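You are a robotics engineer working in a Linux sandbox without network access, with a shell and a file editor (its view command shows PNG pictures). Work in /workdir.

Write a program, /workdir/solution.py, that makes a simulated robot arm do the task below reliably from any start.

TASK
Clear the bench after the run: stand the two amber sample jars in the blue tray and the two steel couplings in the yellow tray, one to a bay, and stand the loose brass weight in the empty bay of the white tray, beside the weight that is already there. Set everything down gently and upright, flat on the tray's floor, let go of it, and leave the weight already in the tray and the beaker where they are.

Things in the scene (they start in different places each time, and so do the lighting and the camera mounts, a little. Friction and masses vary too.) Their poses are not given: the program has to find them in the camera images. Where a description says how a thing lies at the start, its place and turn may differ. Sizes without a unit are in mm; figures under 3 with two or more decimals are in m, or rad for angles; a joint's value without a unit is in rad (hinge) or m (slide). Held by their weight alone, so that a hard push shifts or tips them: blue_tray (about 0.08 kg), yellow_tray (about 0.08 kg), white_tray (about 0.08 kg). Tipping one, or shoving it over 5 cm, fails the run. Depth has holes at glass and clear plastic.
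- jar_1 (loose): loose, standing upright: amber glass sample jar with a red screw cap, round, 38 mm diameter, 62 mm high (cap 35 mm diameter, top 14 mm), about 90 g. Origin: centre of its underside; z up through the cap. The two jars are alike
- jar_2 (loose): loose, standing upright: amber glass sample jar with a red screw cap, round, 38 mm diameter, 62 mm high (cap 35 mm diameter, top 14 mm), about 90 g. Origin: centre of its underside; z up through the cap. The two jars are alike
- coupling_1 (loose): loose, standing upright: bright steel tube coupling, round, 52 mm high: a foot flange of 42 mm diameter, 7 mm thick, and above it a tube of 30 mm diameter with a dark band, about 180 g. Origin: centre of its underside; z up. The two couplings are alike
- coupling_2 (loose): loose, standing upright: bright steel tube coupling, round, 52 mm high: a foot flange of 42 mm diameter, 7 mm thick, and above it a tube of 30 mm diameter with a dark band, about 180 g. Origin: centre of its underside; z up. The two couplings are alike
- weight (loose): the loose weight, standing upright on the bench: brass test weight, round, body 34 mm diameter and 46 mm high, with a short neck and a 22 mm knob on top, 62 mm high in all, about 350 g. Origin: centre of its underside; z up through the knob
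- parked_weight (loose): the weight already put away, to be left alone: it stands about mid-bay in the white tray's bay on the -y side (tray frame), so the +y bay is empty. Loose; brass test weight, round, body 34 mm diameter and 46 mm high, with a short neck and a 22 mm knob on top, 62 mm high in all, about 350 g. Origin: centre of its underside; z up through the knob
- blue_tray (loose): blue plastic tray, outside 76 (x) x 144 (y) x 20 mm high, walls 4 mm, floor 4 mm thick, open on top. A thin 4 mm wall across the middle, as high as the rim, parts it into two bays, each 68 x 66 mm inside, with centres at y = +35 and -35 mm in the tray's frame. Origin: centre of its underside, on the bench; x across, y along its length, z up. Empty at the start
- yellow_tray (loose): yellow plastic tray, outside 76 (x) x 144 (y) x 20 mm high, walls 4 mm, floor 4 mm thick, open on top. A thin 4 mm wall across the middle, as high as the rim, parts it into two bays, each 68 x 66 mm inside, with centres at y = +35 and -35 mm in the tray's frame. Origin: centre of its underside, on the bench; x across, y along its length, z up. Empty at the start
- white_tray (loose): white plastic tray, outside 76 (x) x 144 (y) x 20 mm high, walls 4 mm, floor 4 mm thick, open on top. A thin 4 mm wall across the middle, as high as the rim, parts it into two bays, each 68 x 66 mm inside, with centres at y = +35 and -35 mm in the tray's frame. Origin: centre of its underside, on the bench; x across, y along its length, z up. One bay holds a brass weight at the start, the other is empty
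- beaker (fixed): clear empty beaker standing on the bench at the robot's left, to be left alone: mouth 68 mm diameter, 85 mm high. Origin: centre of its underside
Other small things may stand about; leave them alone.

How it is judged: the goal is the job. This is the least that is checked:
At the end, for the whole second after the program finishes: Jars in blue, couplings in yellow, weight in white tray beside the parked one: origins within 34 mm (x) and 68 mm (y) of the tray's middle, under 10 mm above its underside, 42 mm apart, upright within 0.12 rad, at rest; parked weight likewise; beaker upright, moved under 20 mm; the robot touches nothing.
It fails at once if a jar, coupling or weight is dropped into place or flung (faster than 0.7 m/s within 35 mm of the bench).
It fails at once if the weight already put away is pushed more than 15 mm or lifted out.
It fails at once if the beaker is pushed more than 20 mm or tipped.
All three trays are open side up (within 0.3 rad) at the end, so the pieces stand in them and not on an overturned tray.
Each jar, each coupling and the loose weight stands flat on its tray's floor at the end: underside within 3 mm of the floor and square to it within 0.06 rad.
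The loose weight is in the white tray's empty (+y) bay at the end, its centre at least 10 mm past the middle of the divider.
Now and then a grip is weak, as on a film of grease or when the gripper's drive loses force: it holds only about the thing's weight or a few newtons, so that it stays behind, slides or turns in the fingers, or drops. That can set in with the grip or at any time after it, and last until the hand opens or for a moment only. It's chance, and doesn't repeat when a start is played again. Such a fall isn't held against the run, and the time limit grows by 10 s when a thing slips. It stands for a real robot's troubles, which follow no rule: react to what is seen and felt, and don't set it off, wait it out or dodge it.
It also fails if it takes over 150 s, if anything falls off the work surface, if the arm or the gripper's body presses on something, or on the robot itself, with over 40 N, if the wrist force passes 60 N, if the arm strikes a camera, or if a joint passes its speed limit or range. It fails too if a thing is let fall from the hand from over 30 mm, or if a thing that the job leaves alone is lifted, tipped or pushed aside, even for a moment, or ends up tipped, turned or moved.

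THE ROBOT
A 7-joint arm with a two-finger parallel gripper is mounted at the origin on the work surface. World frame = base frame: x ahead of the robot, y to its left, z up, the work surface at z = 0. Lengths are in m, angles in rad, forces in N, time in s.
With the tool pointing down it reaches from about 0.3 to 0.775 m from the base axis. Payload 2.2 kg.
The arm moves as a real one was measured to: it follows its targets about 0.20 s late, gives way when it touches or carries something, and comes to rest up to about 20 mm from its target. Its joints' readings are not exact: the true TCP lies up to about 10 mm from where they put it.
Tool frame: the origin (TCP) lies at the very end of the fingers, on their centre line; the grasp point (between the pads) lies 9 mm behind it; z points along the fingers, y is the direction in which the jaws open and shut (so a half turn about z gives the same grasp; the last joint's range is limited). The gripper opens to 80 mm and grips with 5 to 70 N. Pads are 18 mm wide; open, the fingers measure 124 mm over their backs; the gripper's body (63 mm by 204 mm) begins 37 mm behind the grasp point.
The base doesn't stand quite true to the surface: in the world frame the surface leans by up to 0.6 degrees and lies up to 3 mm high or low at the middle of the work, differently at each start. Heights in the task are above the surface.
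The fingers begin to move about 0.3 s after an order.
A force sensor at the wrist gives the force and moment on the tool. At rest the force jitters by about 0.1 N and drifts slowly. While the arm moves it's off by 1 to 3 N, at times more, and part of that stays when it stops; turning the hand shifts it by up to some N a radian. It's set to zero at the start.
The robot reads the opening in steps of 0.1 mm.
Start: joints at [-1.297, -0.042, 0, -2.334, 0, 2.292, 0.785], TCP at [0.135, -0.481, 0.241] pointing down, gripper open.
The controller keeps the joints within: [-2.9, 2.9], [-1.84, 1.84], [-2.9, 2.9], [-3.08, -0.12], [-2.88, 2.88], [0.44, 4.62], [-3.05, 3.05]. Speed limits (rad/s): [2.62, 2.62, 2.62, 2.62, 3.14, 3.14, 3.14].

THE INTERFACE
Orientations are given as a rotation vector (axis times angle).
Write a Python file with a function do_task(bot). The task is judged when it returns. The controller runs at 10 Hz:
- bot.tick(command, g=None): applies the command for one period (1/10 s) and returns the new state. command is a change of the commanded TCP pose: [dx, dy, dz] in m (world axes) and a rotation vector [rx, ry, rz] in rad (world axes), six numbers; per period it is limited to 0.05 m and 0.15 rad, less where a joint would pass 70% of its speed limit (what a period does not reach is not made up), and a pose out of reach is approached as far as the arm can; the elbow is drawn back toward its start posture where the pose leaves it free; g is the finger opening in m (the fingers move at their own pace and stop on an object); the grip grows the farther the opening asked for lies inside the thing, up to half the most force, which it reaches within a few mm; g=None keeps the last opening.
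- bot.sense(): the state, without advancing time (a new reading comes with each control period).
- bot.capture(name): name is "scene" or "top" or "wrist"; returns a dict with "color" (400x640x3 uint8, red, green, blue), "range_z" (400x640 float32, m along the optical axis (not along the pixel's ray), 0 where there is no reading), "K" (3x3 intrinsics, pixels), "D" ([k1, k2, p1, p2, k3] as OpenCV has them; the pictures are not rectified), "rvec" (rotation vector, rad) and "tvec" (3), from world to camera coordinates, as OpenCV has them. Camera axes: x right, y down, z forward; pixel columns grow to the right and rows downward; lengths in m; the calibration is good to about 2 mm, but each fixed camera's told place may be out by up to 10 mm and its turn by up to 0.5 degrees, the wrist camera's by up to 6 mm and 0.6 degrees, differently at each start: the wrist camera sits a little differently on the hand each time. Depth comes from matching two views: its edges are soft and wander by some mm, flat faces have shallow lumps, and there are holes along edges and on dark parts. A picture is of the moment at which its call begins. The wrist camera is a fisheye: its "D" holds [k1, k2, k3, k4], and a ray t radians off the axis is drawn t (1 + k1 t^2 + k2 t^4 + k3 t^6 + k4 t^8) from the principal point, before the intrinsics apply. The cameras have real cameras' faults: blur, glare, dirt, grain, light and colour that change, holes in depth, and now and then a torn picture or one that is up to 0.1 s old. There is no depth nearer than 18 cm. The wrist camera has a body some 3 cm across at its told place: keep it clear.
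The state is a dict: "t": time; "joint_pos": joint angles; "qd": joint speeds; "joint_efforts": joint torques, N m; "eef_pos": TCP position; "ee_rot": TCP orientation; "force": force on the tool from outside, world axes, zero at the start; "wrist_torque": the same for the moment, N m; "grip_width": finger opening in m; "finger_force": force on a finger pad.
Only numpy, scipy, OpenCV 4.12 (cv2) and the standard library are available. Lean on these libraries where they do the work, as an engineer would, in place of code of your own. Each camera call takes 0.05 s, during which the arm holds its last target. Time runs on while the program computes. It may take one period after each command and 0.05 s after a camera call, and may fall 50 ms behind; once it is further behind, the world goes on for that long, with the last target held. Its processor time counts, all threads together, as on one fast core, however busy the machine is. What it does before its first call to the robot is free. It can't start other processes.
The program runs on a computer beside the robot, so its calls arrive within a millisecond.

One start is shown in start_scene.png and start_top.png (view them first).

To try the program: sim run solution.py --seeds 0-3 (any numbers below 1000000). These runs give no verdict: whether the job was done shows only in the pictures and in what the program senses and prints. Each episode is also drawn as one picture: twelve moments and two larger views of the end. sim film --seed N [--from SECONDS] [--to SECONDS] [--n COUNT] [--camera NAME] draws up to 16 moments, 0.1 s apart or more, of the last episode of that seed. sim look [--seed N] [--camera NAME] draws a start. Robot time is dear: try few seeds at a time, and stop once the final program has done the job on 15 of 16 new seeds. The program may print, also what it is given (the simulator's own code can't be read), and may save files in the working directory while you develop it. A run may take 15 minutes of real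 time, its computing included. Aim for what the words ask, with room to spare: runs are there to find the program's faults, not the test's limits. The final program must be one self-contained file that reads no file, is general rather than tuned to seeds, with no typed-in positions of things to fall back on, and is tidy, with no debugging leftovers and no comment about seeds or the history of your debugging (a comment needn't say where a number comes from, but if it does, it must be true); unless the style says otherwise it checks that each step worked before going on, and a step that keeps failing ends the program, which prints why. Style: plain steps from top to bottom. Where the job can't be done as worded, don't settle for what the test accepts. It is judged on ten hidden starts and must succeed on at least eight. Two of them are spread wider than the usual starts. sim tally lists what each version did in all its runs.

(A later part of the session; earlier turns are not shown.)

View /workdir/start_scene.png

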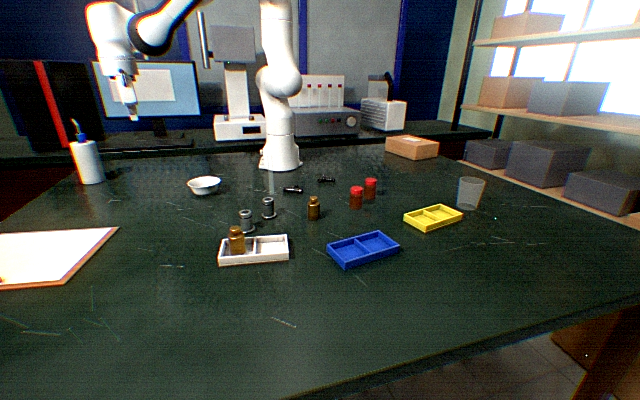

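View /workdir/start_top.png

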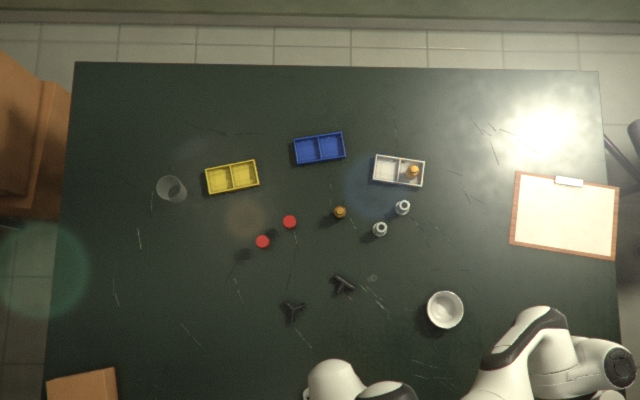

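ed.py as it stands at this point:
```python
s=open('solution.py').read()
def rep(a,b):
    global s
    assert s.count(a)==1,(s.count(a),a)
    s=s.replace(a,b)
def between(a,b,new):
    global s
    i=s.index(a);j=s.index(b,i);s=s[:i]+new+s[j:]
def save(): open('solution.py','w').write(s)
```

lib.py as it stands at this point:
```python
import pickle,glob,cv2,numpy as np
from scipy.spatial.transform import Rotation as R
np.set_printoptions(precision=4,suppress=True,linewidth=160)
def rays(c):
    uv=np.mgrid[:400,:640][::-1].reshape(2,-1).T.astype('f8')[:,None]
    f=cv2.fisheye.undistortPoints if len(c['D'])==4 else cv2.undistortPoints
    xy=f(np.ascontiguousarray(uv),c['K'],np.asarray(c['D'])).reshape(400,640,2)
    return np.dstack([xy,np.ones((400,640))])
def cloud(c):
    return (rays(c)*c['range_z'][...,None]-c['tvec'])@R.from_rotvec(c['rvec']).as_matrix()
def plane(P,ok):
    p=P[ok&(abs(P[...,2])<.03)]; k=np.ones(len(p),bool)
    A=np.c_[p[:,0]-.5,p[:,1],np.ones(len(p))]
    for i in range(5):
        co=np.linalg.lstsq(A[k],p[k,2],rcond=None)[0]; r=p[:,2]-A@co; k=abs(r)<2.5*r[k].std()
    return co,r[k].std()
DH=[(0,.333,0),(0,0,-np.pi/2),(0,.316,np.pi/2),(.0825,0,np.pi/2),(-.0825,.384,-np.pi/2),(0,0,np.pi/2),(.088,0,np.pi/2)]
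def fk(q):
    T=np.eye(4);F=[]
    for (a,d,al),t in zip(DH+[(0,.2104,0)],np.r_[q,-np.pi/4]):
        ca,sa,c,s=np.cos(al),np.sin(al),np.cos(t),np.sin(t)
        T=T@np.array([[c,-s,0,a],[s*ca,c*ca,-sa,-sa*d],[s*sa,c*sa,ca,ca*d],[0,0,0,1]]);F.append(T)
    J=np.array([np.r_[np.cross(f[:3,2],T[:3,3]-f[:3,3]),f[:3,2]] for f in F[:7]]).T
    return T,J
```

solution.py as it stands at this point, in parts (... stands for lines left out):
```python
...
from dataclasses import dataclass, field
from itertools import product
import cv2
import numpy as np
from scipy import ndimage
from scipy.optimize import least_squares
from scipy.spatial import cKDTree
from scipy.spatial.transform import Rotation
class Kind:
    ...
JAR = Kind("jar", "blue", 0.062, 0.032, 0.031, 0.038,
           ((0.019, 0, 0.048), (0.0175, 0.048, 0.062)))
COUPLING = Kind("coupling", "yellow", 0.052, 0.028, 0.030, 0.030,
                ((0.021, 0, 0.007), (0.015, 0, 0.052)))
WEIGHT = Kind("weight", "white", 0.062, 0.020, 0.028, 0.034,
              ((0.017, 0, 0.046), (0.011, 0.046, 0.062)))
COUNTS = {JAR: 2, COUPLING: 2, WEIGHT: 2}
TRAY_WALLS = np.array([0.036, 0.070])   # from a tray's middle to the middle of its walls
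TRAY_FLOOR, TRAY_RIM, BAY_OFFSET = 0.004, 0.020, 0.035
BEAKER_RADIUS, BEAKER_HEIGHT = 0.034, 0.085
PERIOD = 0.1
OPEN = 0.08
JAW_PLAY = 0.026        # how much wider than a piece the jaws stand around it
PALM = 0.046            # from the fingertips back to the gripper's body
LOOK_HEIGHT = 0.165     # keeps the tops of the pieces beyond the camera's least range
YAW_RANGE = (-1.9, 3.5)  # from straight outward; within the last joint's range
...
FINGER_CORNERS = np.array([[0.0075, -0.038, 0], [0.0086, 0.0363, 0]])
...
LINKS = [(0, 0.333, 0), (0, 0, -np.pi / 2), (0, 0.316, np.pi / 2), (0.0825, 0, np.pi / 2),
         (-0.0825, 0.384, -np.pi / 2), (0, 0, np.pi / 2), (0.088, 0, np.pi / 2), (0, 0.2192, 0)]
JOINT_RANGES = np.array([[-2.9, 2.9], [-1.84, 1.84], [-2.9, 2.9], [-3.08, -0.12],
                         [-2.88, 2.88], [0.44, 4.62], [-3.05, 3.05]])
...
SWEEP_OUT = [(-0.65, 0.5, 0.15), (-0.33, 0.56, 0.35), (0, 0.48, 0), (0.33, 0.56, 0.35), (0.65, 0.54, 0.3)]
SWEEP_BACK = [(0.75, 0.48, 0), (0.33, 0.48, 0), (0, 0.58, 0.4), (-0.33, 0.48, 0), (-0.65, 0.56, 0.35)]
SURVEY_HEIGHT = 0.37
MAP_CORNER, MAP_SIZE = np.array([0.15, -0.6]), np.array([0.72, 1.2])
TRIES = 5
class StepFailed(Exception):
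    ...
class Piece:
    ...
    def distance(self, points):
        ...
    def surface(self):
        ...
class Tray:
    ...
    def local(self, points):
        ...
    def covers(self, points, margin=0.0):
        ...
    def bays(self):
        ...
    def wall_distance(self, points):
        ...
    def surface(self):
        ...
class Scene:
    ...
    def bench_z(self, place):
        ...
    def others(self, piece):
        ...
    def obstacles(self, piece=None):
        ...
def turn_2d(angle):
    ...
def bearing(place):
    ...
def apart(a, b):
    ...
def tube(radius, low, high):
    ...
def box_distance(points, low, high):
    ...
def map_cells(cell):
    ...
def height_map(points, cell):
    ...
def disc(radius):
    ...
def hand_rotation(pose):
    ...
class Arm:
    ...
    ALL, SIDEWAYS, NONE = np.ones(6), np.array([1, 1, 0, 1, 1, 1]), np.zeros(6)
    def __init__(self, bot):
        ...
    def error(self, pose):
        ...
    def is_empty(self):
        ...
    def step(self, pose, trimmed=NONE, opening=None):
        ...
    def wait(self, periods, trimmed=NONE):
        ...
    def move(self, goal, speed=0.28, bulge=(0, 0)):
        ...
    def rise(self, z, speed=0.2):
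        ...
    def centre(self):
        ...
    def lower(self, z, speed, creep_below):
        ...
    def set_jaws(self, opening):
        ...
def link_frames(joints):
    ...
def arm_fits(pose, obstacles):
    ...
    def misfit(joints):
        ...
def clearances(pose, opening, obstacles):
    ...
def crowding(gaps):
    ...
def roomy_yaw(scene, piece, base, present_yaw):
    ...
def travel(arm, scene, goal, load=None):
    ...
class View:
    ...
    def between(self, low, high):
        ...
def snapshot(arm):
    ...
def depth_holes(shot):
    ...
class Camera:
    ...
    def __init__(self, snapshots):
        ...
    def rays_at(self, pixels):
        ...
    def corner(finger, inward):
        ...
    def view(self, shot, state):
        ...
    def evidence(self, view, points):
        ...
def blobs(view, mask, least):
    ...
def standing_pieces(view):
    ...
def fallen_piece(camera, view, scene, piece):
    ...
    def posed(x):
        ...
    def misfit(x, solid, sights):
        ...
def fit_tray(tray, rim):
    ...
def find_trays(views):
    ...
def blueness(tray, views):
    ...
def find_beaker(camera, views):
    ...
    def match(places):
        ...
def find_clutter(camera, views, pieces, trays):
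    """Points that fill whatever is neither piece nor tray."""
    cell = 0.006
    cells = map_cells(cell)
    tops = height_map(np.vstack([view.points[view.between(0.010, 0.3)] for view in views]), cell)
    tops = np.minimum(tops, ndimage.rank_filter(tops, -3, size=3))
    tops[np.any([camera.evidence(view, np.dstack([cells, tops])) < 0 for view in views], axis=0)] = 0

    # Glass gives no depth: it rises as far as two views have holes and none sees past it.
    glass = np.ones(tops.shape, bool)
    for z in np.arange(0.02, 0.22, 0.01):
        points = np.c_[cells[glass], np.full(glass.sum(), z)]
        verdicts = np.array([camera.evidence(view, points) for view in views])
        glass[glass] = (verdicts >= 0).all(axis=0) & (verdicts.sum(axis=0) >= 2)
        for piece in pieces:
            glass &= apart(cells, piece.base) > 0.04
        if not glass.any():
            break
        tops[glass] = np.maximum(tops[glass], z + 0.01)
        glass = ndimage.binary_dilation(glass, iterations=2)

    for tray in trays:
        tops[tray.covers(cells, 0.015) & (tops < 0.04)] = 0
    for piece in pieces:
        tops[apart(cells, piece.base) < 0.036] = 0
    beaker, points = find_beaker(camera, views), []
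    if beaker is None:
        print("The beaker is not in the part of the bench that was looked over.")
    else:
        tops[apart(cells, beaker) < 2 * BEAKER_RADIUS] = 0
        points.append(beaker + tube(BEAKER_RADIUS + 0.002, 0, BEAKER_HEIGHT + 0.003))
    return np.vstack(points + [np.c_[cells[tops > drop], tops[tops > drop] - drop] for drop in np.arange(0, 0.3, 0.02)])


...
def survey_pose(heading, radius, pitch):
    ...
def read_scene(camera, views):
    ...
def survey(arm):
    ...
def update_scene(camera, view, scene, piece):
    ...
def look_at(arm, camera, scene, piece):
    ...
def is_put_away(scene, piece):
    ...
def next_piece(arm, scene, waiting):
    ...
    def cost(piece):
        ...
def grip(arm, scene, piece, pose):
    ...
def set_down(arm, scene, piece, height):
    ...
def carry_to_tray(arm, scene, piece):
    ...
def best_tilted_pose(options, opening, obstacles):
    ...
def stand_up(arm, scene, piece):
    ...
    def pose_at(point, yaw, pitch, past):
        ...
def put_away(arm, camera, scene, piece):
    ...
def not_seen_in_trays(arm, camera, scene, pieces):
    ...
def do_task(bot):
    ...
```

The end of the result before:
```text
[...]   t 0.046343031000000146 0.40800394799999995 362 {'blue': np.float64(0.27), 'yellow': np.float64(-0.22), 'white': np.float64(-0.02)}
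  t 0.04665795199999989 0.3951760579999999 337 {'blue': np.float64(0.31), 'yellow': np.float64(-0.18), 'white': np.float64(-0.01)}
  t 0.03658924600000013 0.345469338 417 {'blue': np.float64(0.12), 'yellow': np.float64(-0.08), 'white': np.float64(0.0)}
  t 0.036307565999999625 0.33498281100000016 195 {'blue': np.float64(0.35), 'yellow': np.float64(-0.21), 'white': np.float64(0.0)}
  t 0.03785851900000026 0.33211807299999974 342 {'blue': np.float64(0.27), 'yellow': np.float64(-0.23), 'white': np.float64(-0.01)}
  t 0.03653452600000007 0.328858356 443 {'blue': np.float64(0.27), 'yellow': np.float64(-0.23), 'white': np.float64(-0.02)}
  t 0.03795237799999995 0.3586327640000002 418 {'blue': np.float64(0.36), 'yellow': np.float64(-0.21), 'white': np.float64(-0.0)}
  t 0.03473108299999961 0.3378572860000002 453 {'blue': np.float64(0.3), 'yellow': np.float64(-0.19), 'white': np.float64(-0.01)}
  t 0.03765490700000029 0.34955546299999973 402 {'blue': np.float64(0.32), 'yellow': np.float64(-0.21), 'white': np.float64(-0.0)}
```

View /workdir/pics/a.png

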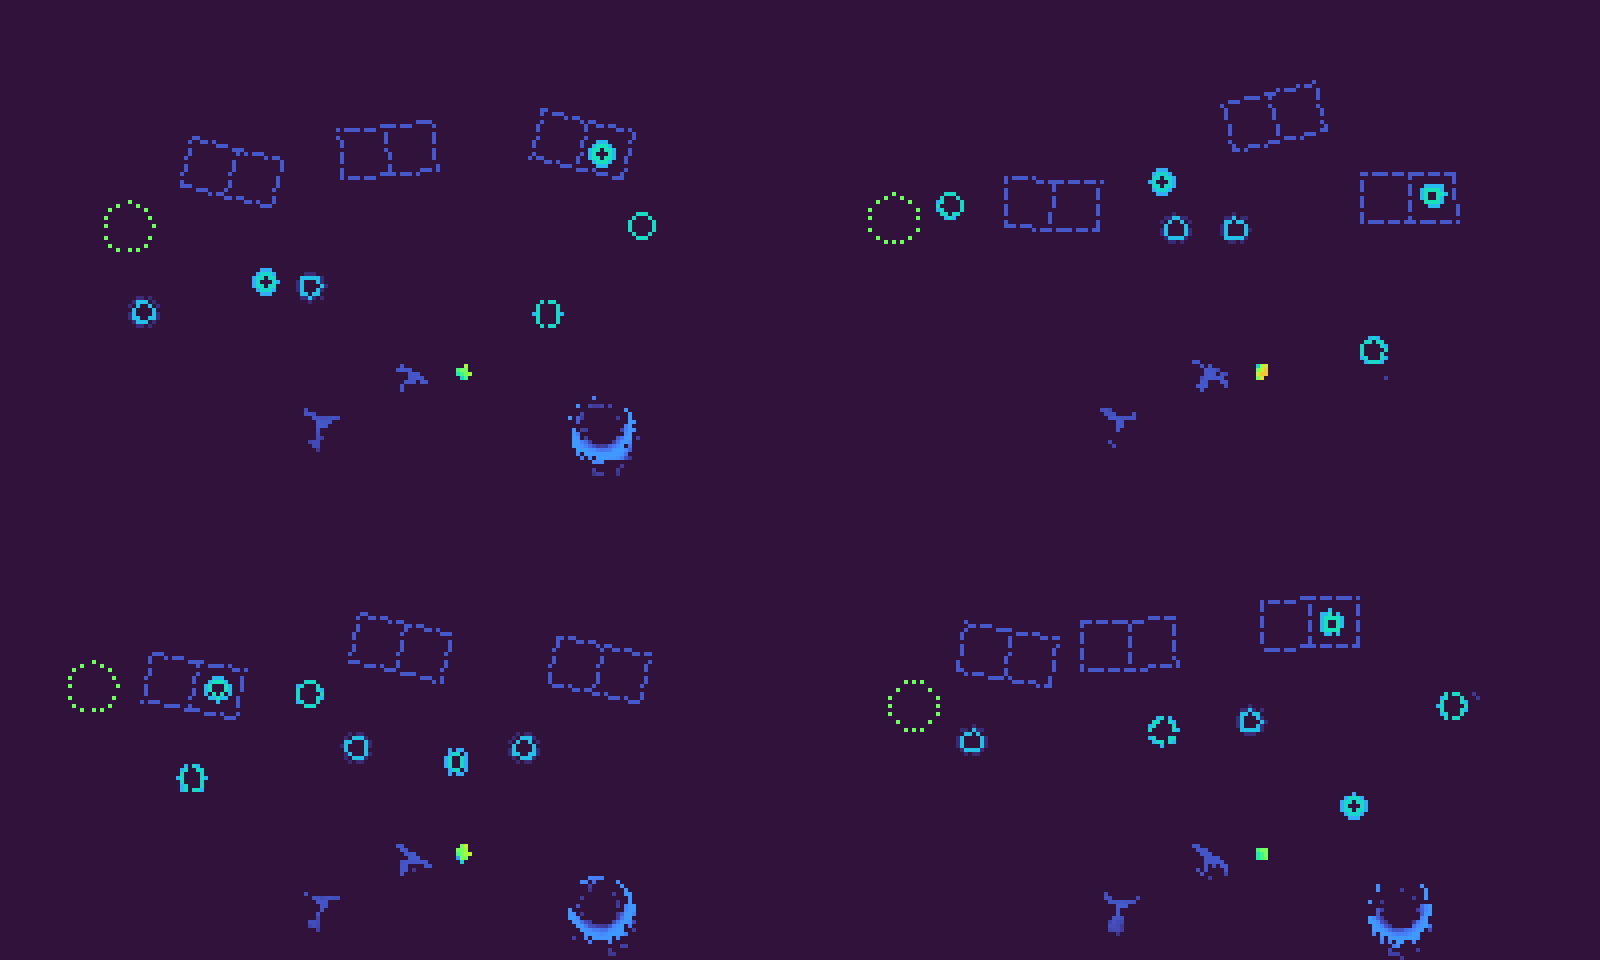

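```bash
cd /workdir; python3 - <<'E'
from ed import *
rep('''    tops[np.any([camera.evidence(view, np.dstack([cells, tops])) < 0 for view in views], axis=0)] = 0
''','''    # Soft depth edges trail false points behind the pieces, which other views see past.
    seen_past = np.any([camera.evidence(view, np.dstack([cells, tops])) < 0 for view in views], axis=0)
    to_piece = np.min([apart(cells, piece.base) for piece in pieces], axis=0)
    tops[(to_piece < 0.036) | (seen_past & (to_piece < 0.07))] = 0
''')
rep('''        for piece in pieces:
            glass &= apart(cells, piece.base) > 0.04
''','''        glass &= to_piece > 0.04
''')
rep('''    for piece in pieces:
        tops[apart(cells, piece.base) < 0.036] = 0
''','')
save()
E
cat solution.py harness.py > dev.py; sim run dev.py --seeds 0-1
```

```text
seed 0: ran (79.6 s, 0.4 s of it while the program computed)
  peaks (forces smoothed over 0.04 s; joint_speed as a share of its limit): {'wrist_N': 4.55, 'joint_speed': 0.35}
  printed:
      7.5 survey [ 2.7 -1.3  1.9]
      9.3 look_at coupling [401.  390.1   0.2] [0. 0. 1.] in tray [-203.9  394. ]
      13.0 grip True yaw 0.67 err [-1.5 -0.7  1.4  5.6  6.4 -4. ] w 0.0298 f 35.0 [-2.8 -2.9  1.1]
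      19.4 set_down err [-3.8  0.2 -4.1 -1.3  6.5 -4.4]
      20.8 look_at coupling [647.  -17.5   4.1] [0. 0. 1.] in tray [ -2.9 -35.8]
    A coupling stands in the yellow tray.
      22.4 look_at coupling [440.6 138.8   0.2] [0. 0. 1.] in tray [-190.1  143.1]
      26.4 grip True yaw 1.21 err [ 2.1  0.8  0.9  1.7  0.4 -0.5] w 0.0298 f 35.0 [-2.  -3.7 -0.1]
      31.4 set_down err [-0.6 -0.   2.7 -2.3 -0.1  0.7]
      32.8 look_at coupling [644.6  55.4   4.1] [0. 0. 1.] in tray [ 2.5 35.8]
    A coupling stands in the yellow tray.
      34.4 look_at weight [448.9 208.4  -0.3] [0. 0. 1.] in tray [ 313.2 -419.7]
      37.4 grip True yaw 1.13 err [-1.5 -0.6  1.2  1.5  0.7 -0.9] w 0.0332 f 35.0 [-2.7 -3.7  0.8]
      45.0 set_down err [-2.5  1.3 -5.8  2.   6.  -3.7]
      46.4 look_at weight [ 660.7 -241.2    3.8] [0. 0. 1.] in tray [  0.9 -34.1]
    A weight stands in the white tray.
      47.9 look_at jar [ 531.  -363.7    0.1] [0. 0. 1.] in tray [-71.7 617.3]
      51.8 grip True yaw 1.10 err [ 2.6 -2.1 -1.5 -1.4  1.9  1. ] w 0.0370 f 35.0 [-2.1 -3.1  0.1]
      59.6 set_down err [ 0.2 -0.4  5.4  1.4 -0.2 10.4]
      61.1 look_at jar [620.3 286.9   4.1] [0. 0. 1.] in tray [  0.8 -32.2]
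    A jar stands in the blue tray.
      63.5 look_at jar [ 398.7 -218.9   -0.1] [0. 0. 1.] in tray [ 96.6 511.6]
      67.1 grip True yaw 1.20 err [-1.1  1.3  1.   0.9 -1.7 -6.5] w 0.0371 f 35.0 [-2.  -3.1  0.3]
      74.8 set_down err [-2.1 -0.9 -1.8 -1.9  3.6  1.9]
      76.2 look_at jar [606.9 222.1   3.9] [0. 0. 1.] in tray [-1.6 33. ]
    A jar stands in the blue tray.
    The bench is cleared.
    tag 17942
seed 1: ran (80.99 s, 0.44 s of it while the program computed)
  peaks (forces smoothed over 0.04 s; joint_speed as a share of its limit): {'wrist_N': 4.93, 'joint_speed': 0.53}
  printed:
      7.5 survey [0.9 4.7 2.2]
      10.6 look_at jar [563.9 377.1  -0.4] [0. 0. 1.] in tray [-20.8 505.7]
      14.1 grip True yaw -1.11 err [-1.3 -1.1 -1.  -1.6  1.3  1.8] w 0.0369 f 35.0 [ 0.1  0.4 -0.1]
      22.0 set_down err [-0.3  0.4  4.9 -0.5  0.6 -5.2]
      23.4 look_at jar [687.9 -77.2   3.6] [0. 0. 1.] in tray [-0.1 35.3]
    A jar stands in the blue tray.
      24.8 look_at weight [599.4  54.4  -0.6] [0. 0. 1.] in tray [ 34.2 368. ]
      27.8 grip True yaw -0.51 err [-0.7  0.6 -0.   4.9  1.8 -6.8] w 0.0332 f 35.0 [-0.1  1.2  1.4]
      33.5 set_down err [-3.3  0.6 -1.5 -5.4 10.5  1.1]
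      34.9 look_at weight [ 573.3 -276.8    3.5] [0. 0. 1.] in tray [ 1.4 38.8]
    A weight stands in the white tray.
      36.5 look_at jar [ 340.  -263.1   -0.2] [0. 0. 1.] in tray [-381.3  -65.8]
      39.4 grip True yaw -1.06 err [-0.  -0.   0.8 -1.6  0.4  0.2] w 0.0374 f 11.6 [0.2 0.5 0.5]
    A jar slipped out of the hand.
      42.2 set_down err [ -0.7   0.2 -45.6  -1.6   2.6  -5.7]
      43.4 look_at jar [ 347.7 -264.8   -0.2] [0. 0. 1.] in tray [-374.2  -69.2]
      47.0 grip True yaw -1.05 err [-1.   1.6  0.9  1.8 -3.  -0.3] w 0.0370 f 35.0 [0.5 0.3 0.1]
      53.1 set_down err [-0.3 -0.3  5.8  1.  -0.1  3. ]
      54.5 look_at jar [ 705.  -144.9    3.8] [0. 0. 1.] in tray [  2.2 -33.4]
    A jar stands in the blue tray.
      55.9 look_at coupling [527.8 -52.1  -0.1] [0. 0. 1.] in tray [ -24.2 -275. ]
      59.1 grip True yaw -1.20 err [-0.4 -0.2  1.1  0.2  0.7  6.3] w 0.0298 f 35.0 [-0.2  0.3  0.4]
      65.5 set_down err [-0.6 -1.   2.1 -0.1  2.4  8.8]
      66.9 look_at coupling [565.8 257.    3.8] [0. 0. 1.] in tray [ 0.6 31.5]
    A coupling stands in the yellow tray.
      68.4 look_at coupling [528.2  37.   -0.1] [0. 0. 1.] in tray [ -28.5 -189.9]
      72.0 grip True yaw -1.13 err [ 0.3 -0.3  1.1 -3.6  0.4  1.6] w 0.0298 f 35.0 [0.3 0.2 0.6]
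      76.4 set_down err [-1.1 -0.3  1.7  2.4  2.1 -1. ]
      77.8 look_at coupling [564.8 190.5   4. ] [0. 0. 1.] in tray [  2.5 -33.9]
    A coupling stands in the yellow tray.
    The bench is cleared.
    tag 92387
seed 0 drawn, picture: /workdir/pics/film_15_0.png
seed 1 drawn, picture: /workdir/pics/film_15_1.png
2 run
```

View /workdir/pics/film_15_1.png

```bash
cd /workdir; cat > tr.py <<'E'
from lib import *
import sys
np.set_printoptions(precision=1)
L,C=pickle.load(open('data/run_%s.pkl'%sys.argv[1],'rb'))
a=list(map(float,sys.argv[2:]))
for t0,t1 in zip(a[::2],a[1::2]):
    for c,g,s in L:
        if t0<=s['t']<=t1: print('%.1f'%s['t'],c[:3]*1e3,g,s['eef_pos']*1e3,s['force'],'w %.1f ff %.1f'%(s['grip_width']*1e3,s['finger_force']))
    print()
E
python3 tr.py 17942 36 38.5 41.5 45.3 57.5 59.8; python3 tr.py 92387 38.5 42.3
```

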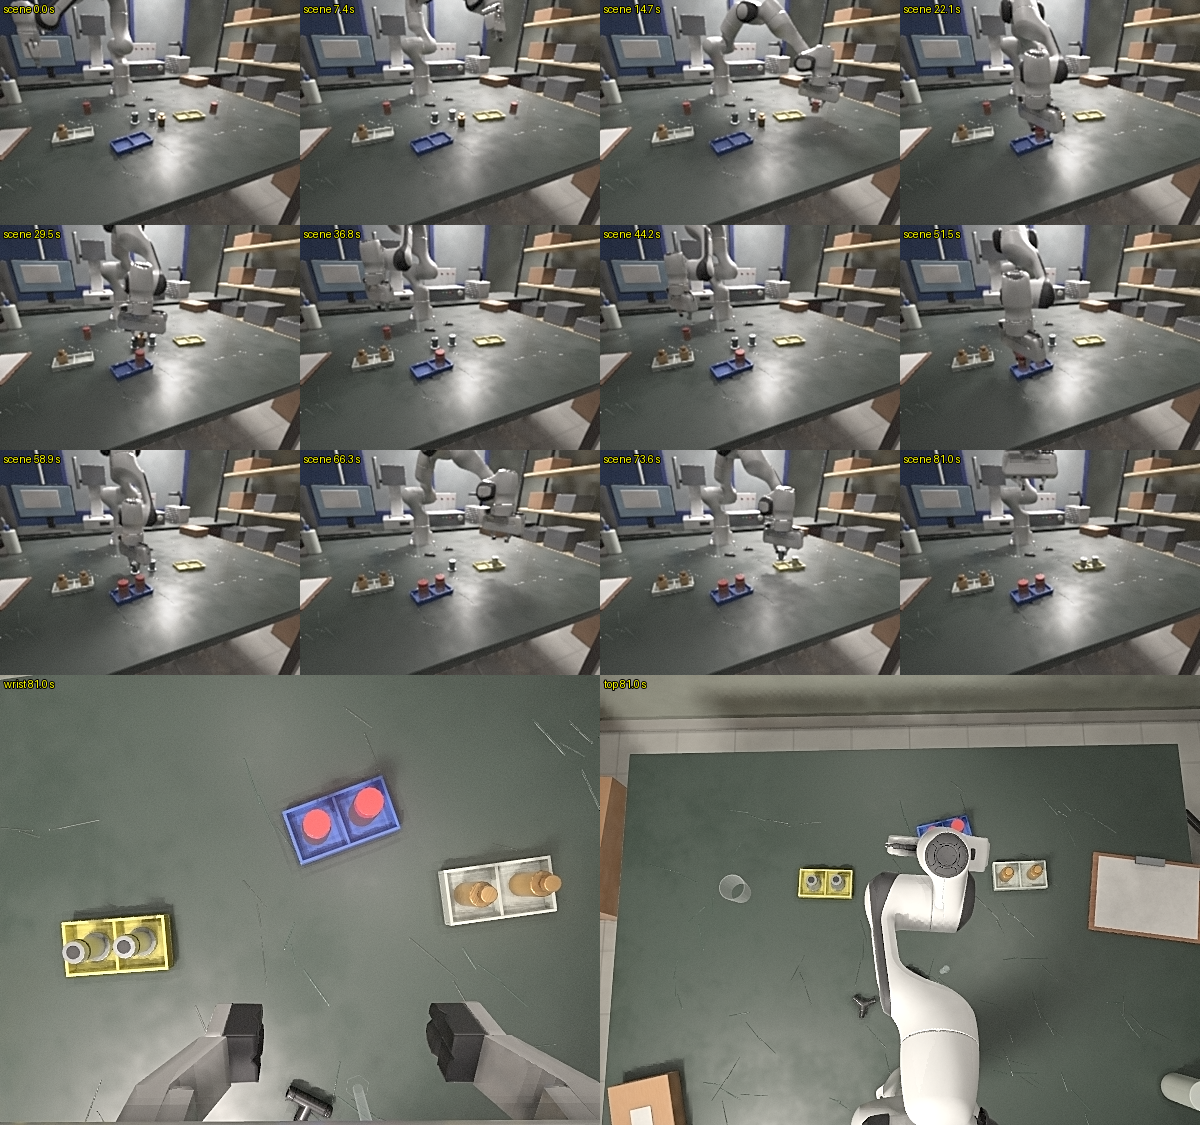

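```text
36.0 [-0.3  0.3 -5. ] None [449.8 207.9  75.6] [-2.  -3.3  0.8] w 60.0 ff 0.0
36.1 [-0.  0. -5.] None [448.7 208.3  70.5] [-2.1 -3.4  0.3] w 60.0 ff 0.0
36.2 [ 0.2 -0.1 -5. ] None [447.8 208.3  65. ] [-2.7 -3.5 -0.1] w 60.0 ff 0.0
36.3 [ 0.4  0.1 -5. ] None [447.6 208.1  59.8] [-2.2 -3.5 -0.2] w 60.0 ff 0.0
36.4 [ 0.3  0.1 -5. ] None [447.8 208.   54.8] [-2.2 -2.6 -0.5] w 60.0 ff 0.0
36.5 [ 0.2  0.1 -5. ] None [448.3 207.9  49.9] [-1.9 -3.5  0. ] w 60.0 ff 0.0
36.6 [ 0.1  0.1 -5. ] None [448.6 207.9  45.1] [-2.  -2.7 -0.1] w 60.0 ff 0.0
36.7 [0. 0. 0.] 0 [448.9 208.1  40.2] [-2.3 -3.2  0.1] w 60.0 ff 0.0
36.8 [0. 0. 0.] None [449.  208.2  36.2] [-2.1 -3.3 -0.1] w 60.0 ff 0.0
36.9 [0. 0. 0.] None [449.3 208.3  34.1] [-1.8 -3.2 -0.1] w 60.0 ff 0.0
37.0 [0. 0. 0.] None [449.8 208.5  33.8] [-1.8 -3.2  0.1] w 53.8 ff 0.0
37.1 [0. 0. 0.] None [450.2 208.7  34. ] [-1.9 -3.5  0.3] w 44.3 ff 0.0
37.2 [0. 0. 0.] None [450.4 209.   34.1] [-2.8 -3.3  0.7] w 34.4 ff 0.6
37.3 [0. 0. 0.] None [450.4 209.   34.1] [-2.7 -3.8  0.5] w 33.2 ff 35.0
37.4 [0. 0. 0.] None [450.4 209.   34.2] [-2.7 -3.7  0.8] w 33.2 ff 35.0
37.5 [0.  0.  1.9] None [450.4 209.   34.1] [-2.7 -3.9  0.9] w 33.2 ff 35.0
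37.6 [0.  0.  5.5] None [450.5 209.1  34.2] [-3.  -3.8  0.7] w 33.2 ff 35.0
37.7 [0.  0.  8.5] None [450.6 209.1  34.2] [-2.4 -3.8 -2.5] w 33.2 ff 34.9
37.8 [ 0.   0.  10.7] None [451.  209.2  34.6] [-2.5 -3.4 -4. ] w 33.2 ff 34.9
37.9 [ 0.   0.  11.9] None [452.4 209.8  37.3] [-2.7 -3.8 -3.6] w 33.2 ff 34.9
38.0 [ 0.   0.  11.9] None [453.9 210.3  44.2] [-2.1 -2.8 -4.6] w 33.2 ff 34.9
38.1 [ 0.   0.  10.7] None [455.8 210.8  55. ] [-1.7 -3.6 -2.9] w 33.2 ff 34.9
38.2 [0.  0.  8.5] None [457.6 211.4  67.7] [-2.  -3.3 -2.7] w 33.2 ff 34.9
38.3 [0.  0.  5.5] None [459.1 211.9  80. ] [-1.9 -2.8 -3.5] w 33.2 ff 34.9
38.4 [0.  0.  1.9] None [460.  212.2  90. ] [-2.3 -3.9 -2.8] w 33.2 ff 34.9
38.5 [ 0.7 -1.4  0. ] None [460.4 212.4  96.5] [-2.3 -3.2 -3. ] w 33.2 ff 34.9

41.5 [0. 0. 0.] None [ 659.8 -235.   100.9] [-2.3 -3.  -4.2] w 33.2 ff 34.9
41.6 [ 0. -2.  0.] None [ 660.6 -234.2  100.8] [-2.  -3.  -3.8] w 33.2 ff 34.9
41.7 [-0.3 -1.7  0. ] None [ 660.7 -233.8  100.9] [-2.2 -2.9 -3.9] w 33.2 ff 34.9
41.8 [-0.2 -1.2  0. ] None [ 660.6 -234.7  101.2] [-2.4 -3.2 -3.6] w 33.2 ff 34.9
41.9 [-0.1 -1.2  0. ] None [ 660.5 -236.6  101.5] [-2.1 -3.5 -3.5] w 33.2 ff 34.9
42.0 [-0.1 -0.6  0. ] None [ 660.3 -238.4  101.5] [-1.9 -3.4 -3.9] w 33.2 ff 34.9
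42.1 [-0.1 -0.1 -4. ] None [ 660.2 -239.6  101.3] [-2.2 -3.4 -3.8] w 33.2 ff 34.9
42.2 [-0.  -0.1 -4. ] None [ 660.3 -239.9  100.4] [-1.7 -2.9 -3.6] w 33.2 ff 34.9
42.3 [-0.1 -0.2 -4. ] None [ 659.9 -239.6   97.7] [-1.6 -3.7 -3.5] w 33.2 ff 34.9
42.4 [ 0.1 -0.3 -4. ] None [ 659.2 -239.1   93.9] [-2.2 -3.1 -3.8] w 33.2 ff 34.9
42.5 [ 0.3 -0.4 -4. ] None [ 658.4 -238.7   89.6] [-2.4 -3.8 -3.6] w 33.2 ff 34.9
42.6 [ 0.5 -0.5 -4. ] None [ 657.7 -238.6   85.5] [-2.1 -3.5 -3.7] w 33.2 ff 34.9
42.7 [ 0.6 -0.4 -4. ] None [ 657.5 -238.9   81.9] [-1.7 -3.2 -3.8] w 33.0 ff 35.0
42.8 [ 0.6 -0.3 -4. ] None [ 657.7 -239.4   78.1] [-1.9 -3.  -3.4] w 33.0 ff 35.0
42.9 [ 0.4 -0.2 -4. ] None [ 658.2 -240.    74.2] [-2.1 -2.7 -4.2] w 33.0 ff 35.0
43.0 [ 0.3 -0.  -4. ] None [ 658.6 -240.3   70.2] [-1.9 -3.1 -3.4] w 33.0 ff 35.0
43.1 [ 0.2  0.  -4. ] None [ 658.9 -240.5   66.1] [-2.  -3.5 -3.6] w 33.0 ff 35.0
43.2 [ 0.2  0.  -4. ] None [ 659.2 -240.5   62.1] [-2.  -2.8 -3.8] w 33.0 ff 35.0
43.3 [ 0.1 -0.  -4. ] None [ 659.3 -240.5   58.2] [-1.9 -3.8 -3.1] w 33.0 ff 35.0
43.4 [ 0.1 -0.  -4. ] None [ 659.4 -240.5   54.3] [-1.9 -3.4 -3.9] w 33.0 ff 35.0
43.5 [ 0.1  0.  -4. ] None [ 659.5 -240.6   50.4] [-1.9 -2.9 -3.6] w 33.0 ff 35.0
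43.6 [ 0.1  0.  -1.7] None [ 659.5 -240.6   46.5] [-1.9 -3.3 -4.1] w 33.0 ff 35.0
43.7 [ 0.1  0.  -1.7] None [ 659.6 -240.7   43. ] [-2.  -3.3 -3.7] w 33.0 ff 35.0
43.8 [ 0.1  0.  -1.7] None [ 659.7 -240.8   40.6] [-2.1 -3.3 -3.2] w 33.0 ff 35.0
43.9 [ 0.   0.1 -1.7] None [ 660.5 -240.9   40.6] [-2.  -3.3 -3.4] w 33.0 ff 35.0
44.0 [-0.3  0.1 -1.7] None [ 660.9 -241.    40.4] [-2.4 -3.4 -1.5] w 33.0 ff 35.0
44.1 [-0.3  0.1 -1.7] None [ 661.1 -241.1   40.3] [-2.6 -3.2 -0.4] w 33.0 ff 35.0
44.2 [-0.2  0.1 -1.7] None [ 661.2 -241.1   40.3] [-2.7 -2.9  0.4] w 33.0 ff 35.0
44.3 [0.  0.  3.4] None [ 661.3 -241.1   40.3] [-3.  -3.   0.6] w 33.0 ff 35.0
44.4 [0. 0. 0.] 0.06 [ 661.3 -241.1   40.3] [-2.8 -3.1 -0.6] w 33.0 ff 35.0
44.5 [0. 0. 0.] None [ 661.3 -241.1   40.3] [-2.7 -3.1 -0.5] w 33.0 ff 35.0
44.6 [0. 0. 0.] None [ 661.3 -241.1   40.3] [-2.9 -3.  -0.5] w 33.0 ff 35.0
44.7 [0. 0. 0.] None [ 661.7 -241.2   40.6] [-2.3 -3.1 -0.3] w 39.2 ff 0.0
44.8 [0. 0. 0.] None [ 662.1 -241.5   41.1] [-2.3 -3.3 -0.1] w 48.8 ff 0.0
44.9 [0. 0. 0.] None [ 662.4 -241.8   41.4] [-2.1 -3.3  0.1] w 57.7 ff 0.0
45.0 [0. 0. 0.] None [ 662.4 -241.9   41.5] [-2.  -3.3 -0.1] w 59.8 ff 0.0
45.1 [0.  0.  4.7] None [ 662.5 -241.9   41.5] [-2.2 -3.3 -0.3] w 60.0 ff 0.0
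45.2 [ 0.   0.  13.4] None [ 663.  -242.1   42. ] [-2.3 -3.6 -0.3] w 60.0 ff 0.0
45.3 [ 0.   0.  20.1] None [ 665.4 -242.9   44.9] [-2.9 -2.8 -1.3] w 60.0 ff 0.0

57.5 [ 0.3  0.3 -4. ] None [617.5 285.3  71.8] [-1.4 -3.8 -1.2] w 37.0 ff 35.0
57.6 [ 0.4  0.4 -4. ] None [616.9 285.1  67.7] [-2.1 -3.5 -1. ] w 37.0 ff 35.0
57.7 [ 0.5  0.4 -4. ] None [616.6 285.2  64. ] [-2.4 -3.4 -0.9] w 37.0 ff 35.0
57.8 [ 0.5  0.3 -4. ] None [616.9 285.6  60.3] [-2.  -3.7 -0.2] w 37.0 ff 35.0
57.9 [ 0.4  0.2 -1.7] None [617.4 286.1  56.5] [-1.6 -3.8 -1.1] w 37.0 ff 35.0
58.0 [ 0.2  0.1 -1.7] None [617.8 286.4  53. ] [-1.6 -3.  -0.5] w 37.0 ff 35.0
58.1 [ 0.2  0.  -1.7] None [618.2 286.6  50.4] [-1.7 -3.8 -0.5] w 37.0 ff 35.0
58.2 [ 0.1 -0.  -1.7] None [618.5 286.7  48.6] [-2.2 -3.7 -0.5] w 37.0 ff 35.0
58.3 [ 0.  -0.  -1.7] None [618.8 286.9  47.2] [-2.2 -3.6 -0.5] w 37.0 ff 35.0
58.4 [-0.  -0.1 -1.7] None [619.  286.9  45.9] [-2.6 -3.8  2.9] w 37.0 ff 35.0
58.5 [-0.  -0.1 -1.7] None [619.5 287.2  45.9] [-2.  -3.7  1. ] w 37.0 ff 35.0
58.6 [-0.2 -0.2 -1.7] None [619.8 287.3  45.8] [-2.2 -3.4  2.1] w 37.0 ff 35.0
58.7 [-0.2 -0.2 -1.7] None [619.9 287.3  45.7] [-2.4 -3.6  2.9] w 37.0 ff 35.0
58.8 [-0.2 -0.1 -1.7] None [620.1 287.4  45.7] [-2.5 -3.8  3.8] w 37.0 ff 35.0
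58.9 [0.  0.  3.4] None [620.2 287.4  45.6] [-2.5 -3.5  4.1] w 37.0 ff 35.0
59.0 [0. 0. 0.] 0.064 [620.2 287.5  45.7] [-2.4 -3.6  2.9] w 37.0 ff 35.0
59.1 [0. 0. 0.] None [620.2 287.5  45.7] [-2.4 -3.7  3.1] w 37.0 ff 35.0
59.2 [0. 0. 0.] None [620.3 287.5  45.7] [-2.4 -3.6  3.2] w 37.0 ff 35.0
59.3 [0. 0. 0.] None [619.9 287.4  44.7] [-1.6 -3.   0. ] w 43.2 ff 0.0
59.4 [0. 0. 0.] None [619.2 287.2  42.6] [-1.4 -3.3  0.4] w 52.8 ff 0.0
59.5 [0. 0. 0.] None [618.8 287.1  41. ] [-2.  -3.8  0.2] w 61.7 ff 0.0
59.6 [0. 0. 0.] None [618.7 287.1  40.4] [-2.  -3.5  0.3] w 63.8 ff 0.0
59.7 [0.  0.  4.8] None [618.8 287.1  40.5] [-1.6 -3.3 -0. ] w 64.0 ff 0.0
59.8 [ 0.   0.  13.6] None [619.5 287.5  41.2] [-2.6 -3.6 -0.3] w 64.0 ff 0.0

38.5 [ 0.2 -0.2 -5. ] None [ 338.9 -262.1   50.8] [1.2 0.8 0.1] w 64.0 ff 0.0
38.6 [ 0.3 -0.3 -5. ] None [ 338.5 -261.8   46. ] [0.8 0.8 0.2] w 64.0 ff 0.0
38.7 [0. 0. 0.] 0 [ 338.5 -261.8   41.4] [0.2 0.2 0.6] w 64.0 ff 0.0
38.8 [0. 0. 0.] None [ 338.6 -262.    37.5] [ 0.2 -0.1 -0.2] w 64.0 ff 0.0
38.9 [0. 0. 0.] None [ 338.9 -262.3   35.4] [0.1 0.6 0. ] w 64.0 ff 0.0
39.0 [0. 0. 0.] None [ 339.4 -262.7   34.9] [0.5 0.6 0.3] w 57.8 ff 0.0
39.1 [0. 0. 0.] None [ 339.8 -262.9   35. ] [0.2 0.5 0.4] w 48.3 ff 0.0
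39.2 [0. 0. 0.] None [ 340.  -263.    35.1] [0.2 0.6 0.4] w 38.4 ff 0.0
39.3 [0. 0. 0.] None [ 340.  -263.1   35.1] [0.3 0.6 0.4] w 37.0 ff 35.0
39.4 [0. 0. 0.] None [ 340.  -263.1   35.1] [0.2 0.5 0.5] w 37.4 ff 11.6
39.5 [0.  0.  2.2] None [ 340.  -263.1   35.1] [0.2 0.5 0.5] w 37.5 ff 6.7
39.6 [0.  0.  6.3] None [ 340.1 -263.1   35.2] [ 0.3  0.5 -0.2] w 37.5 ff 6.6
39.7 [0.  0.  9.4] None [ 340.5 -263.5   35.4] [ 0.   0.8 -0.5] w 37.5 ff 6.6
39.8 [ 0.  0. 11.] None [ 341.9 -264.5   37.4] [-0.3  0.5 -1. ] w 37.5 ff 6.6
39.9 [ 0.  0. 11.] None [ 343.5 -265.6   42.7] [ 0.4 -0.4 -1.2] w 37.4 ff 6.6
40.0 [0.  0.  9.4] None [ 345.4 -266.6   51.9] [ 0.4 -1.1 -1.5] w 34.7 ff 6.5
40.1 [0.  0.  6.3] None [ 347.4 -267.6   63.1] [-0.4  1.3 -0.8] w 34.5 ff 6.6
40.2 [0.  0.  2.2] None [ 349.1 -268.5   73.8] [1.2 1.5 1. ] w 19.8 ff 0.0
40.3 [1.9 0.6 0. ] None [ 350.3 -269.2   82. ] [0.7 0.3 1. ] w 3.4 ff 0.0
40.4 [0. 0. 0.] None [ 350.6 -269.3   86.2] [0.4 0.3 0.7] w 0.5 ff 0.0
40.5 [0. 0. 0.] None [ 350.4 -269.1   87.1] [0.3 0.4 0.2] w 0.5 ff 0.0
40.6 [0. 0. 0.] None [ 349.8 -268.7   86.7] [0.5 0.2 0.1] w 0.5 ff 0.0
40.7 [-2.  2.  0.] None [ 349.5 -268.3   86.4] [0.5 0.3 0.1] w 0.5 ff 0.0
40.8 [-2.   1.5  0. ] None [ 348.7 -267.6   85.9] [0.5 0.5 0.4] w 0.5 ff 0.0
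40.9 [-1.2  0.6  0. ] None [ 347.4 -266.6   85.1] [0.4 0.2 0.8] w 0.5 ff 0.0
41.0 [-1.   0.8  0. ] None [ 346.1 -265.6   84.5] [0.6 0.6 0.4] w 0.5 ff 0.0
41.1 [-0.9  0.7  0. ] None [ 345.  -264.7   84.3] [0.5 0.3 0.4] w 0.5 ff 0.0
41.2 [-0.5  0.3  0. ] None [ 344.  -263.9   84.3] [0.4 0.2 0.2] w 0.5 ff 0.0
41.3 [0. 0. 0.] 0.064 [ 343.3 -263.3   84.4] [0.6 0.3 0.5] w 0.5 ff 0.0
41.4 [0. 0. 0.] None [ 342.8 -262.9   84.6] [0.1 0.3 0.7] w 0.5 ff 0.0
41.5 [0. 0. 0.] None [ 342.6 -262.7   84.7] [0.1 0.4 0.7] w 0.5 ff 0.0
41.6 [0. 0. 0.] None [ 342.6 -262.7   84.8] [0.2 0.4 0.3] w 6.7 ff 0.0
41.7 [0. 0. 0.] None [ 342.5 -262.7   84.8] [0.2 0.2 0.4] w 16.2 ff 0.0
41.8 [0. 0. 0.] None [ 342.5 -262.7   84.8] [0.2 0.3 0.4] w 26.1 ff 0.0
41.9 [0. 0. 0.] None [ 342.5 -262.7   84.8] [0.2 0.5 0.4] w 36.1 ff 0.0
42.0 [0. 0. 0.] None [ 342.5 -262.7   84.8] [0.1 0.5 0.5] w 46.1 ff 0.0
42.1 [0. 0. 0.] None [ 342.5 -262.7   84.8] [0.1 0.3 0.5] w 56.1 ff 0.0
42.2 [0. 0. 0.] None [ 342.5 -262.7   84.8] [0.1 0.4 0.4] w 62.9 ff 0.0
```

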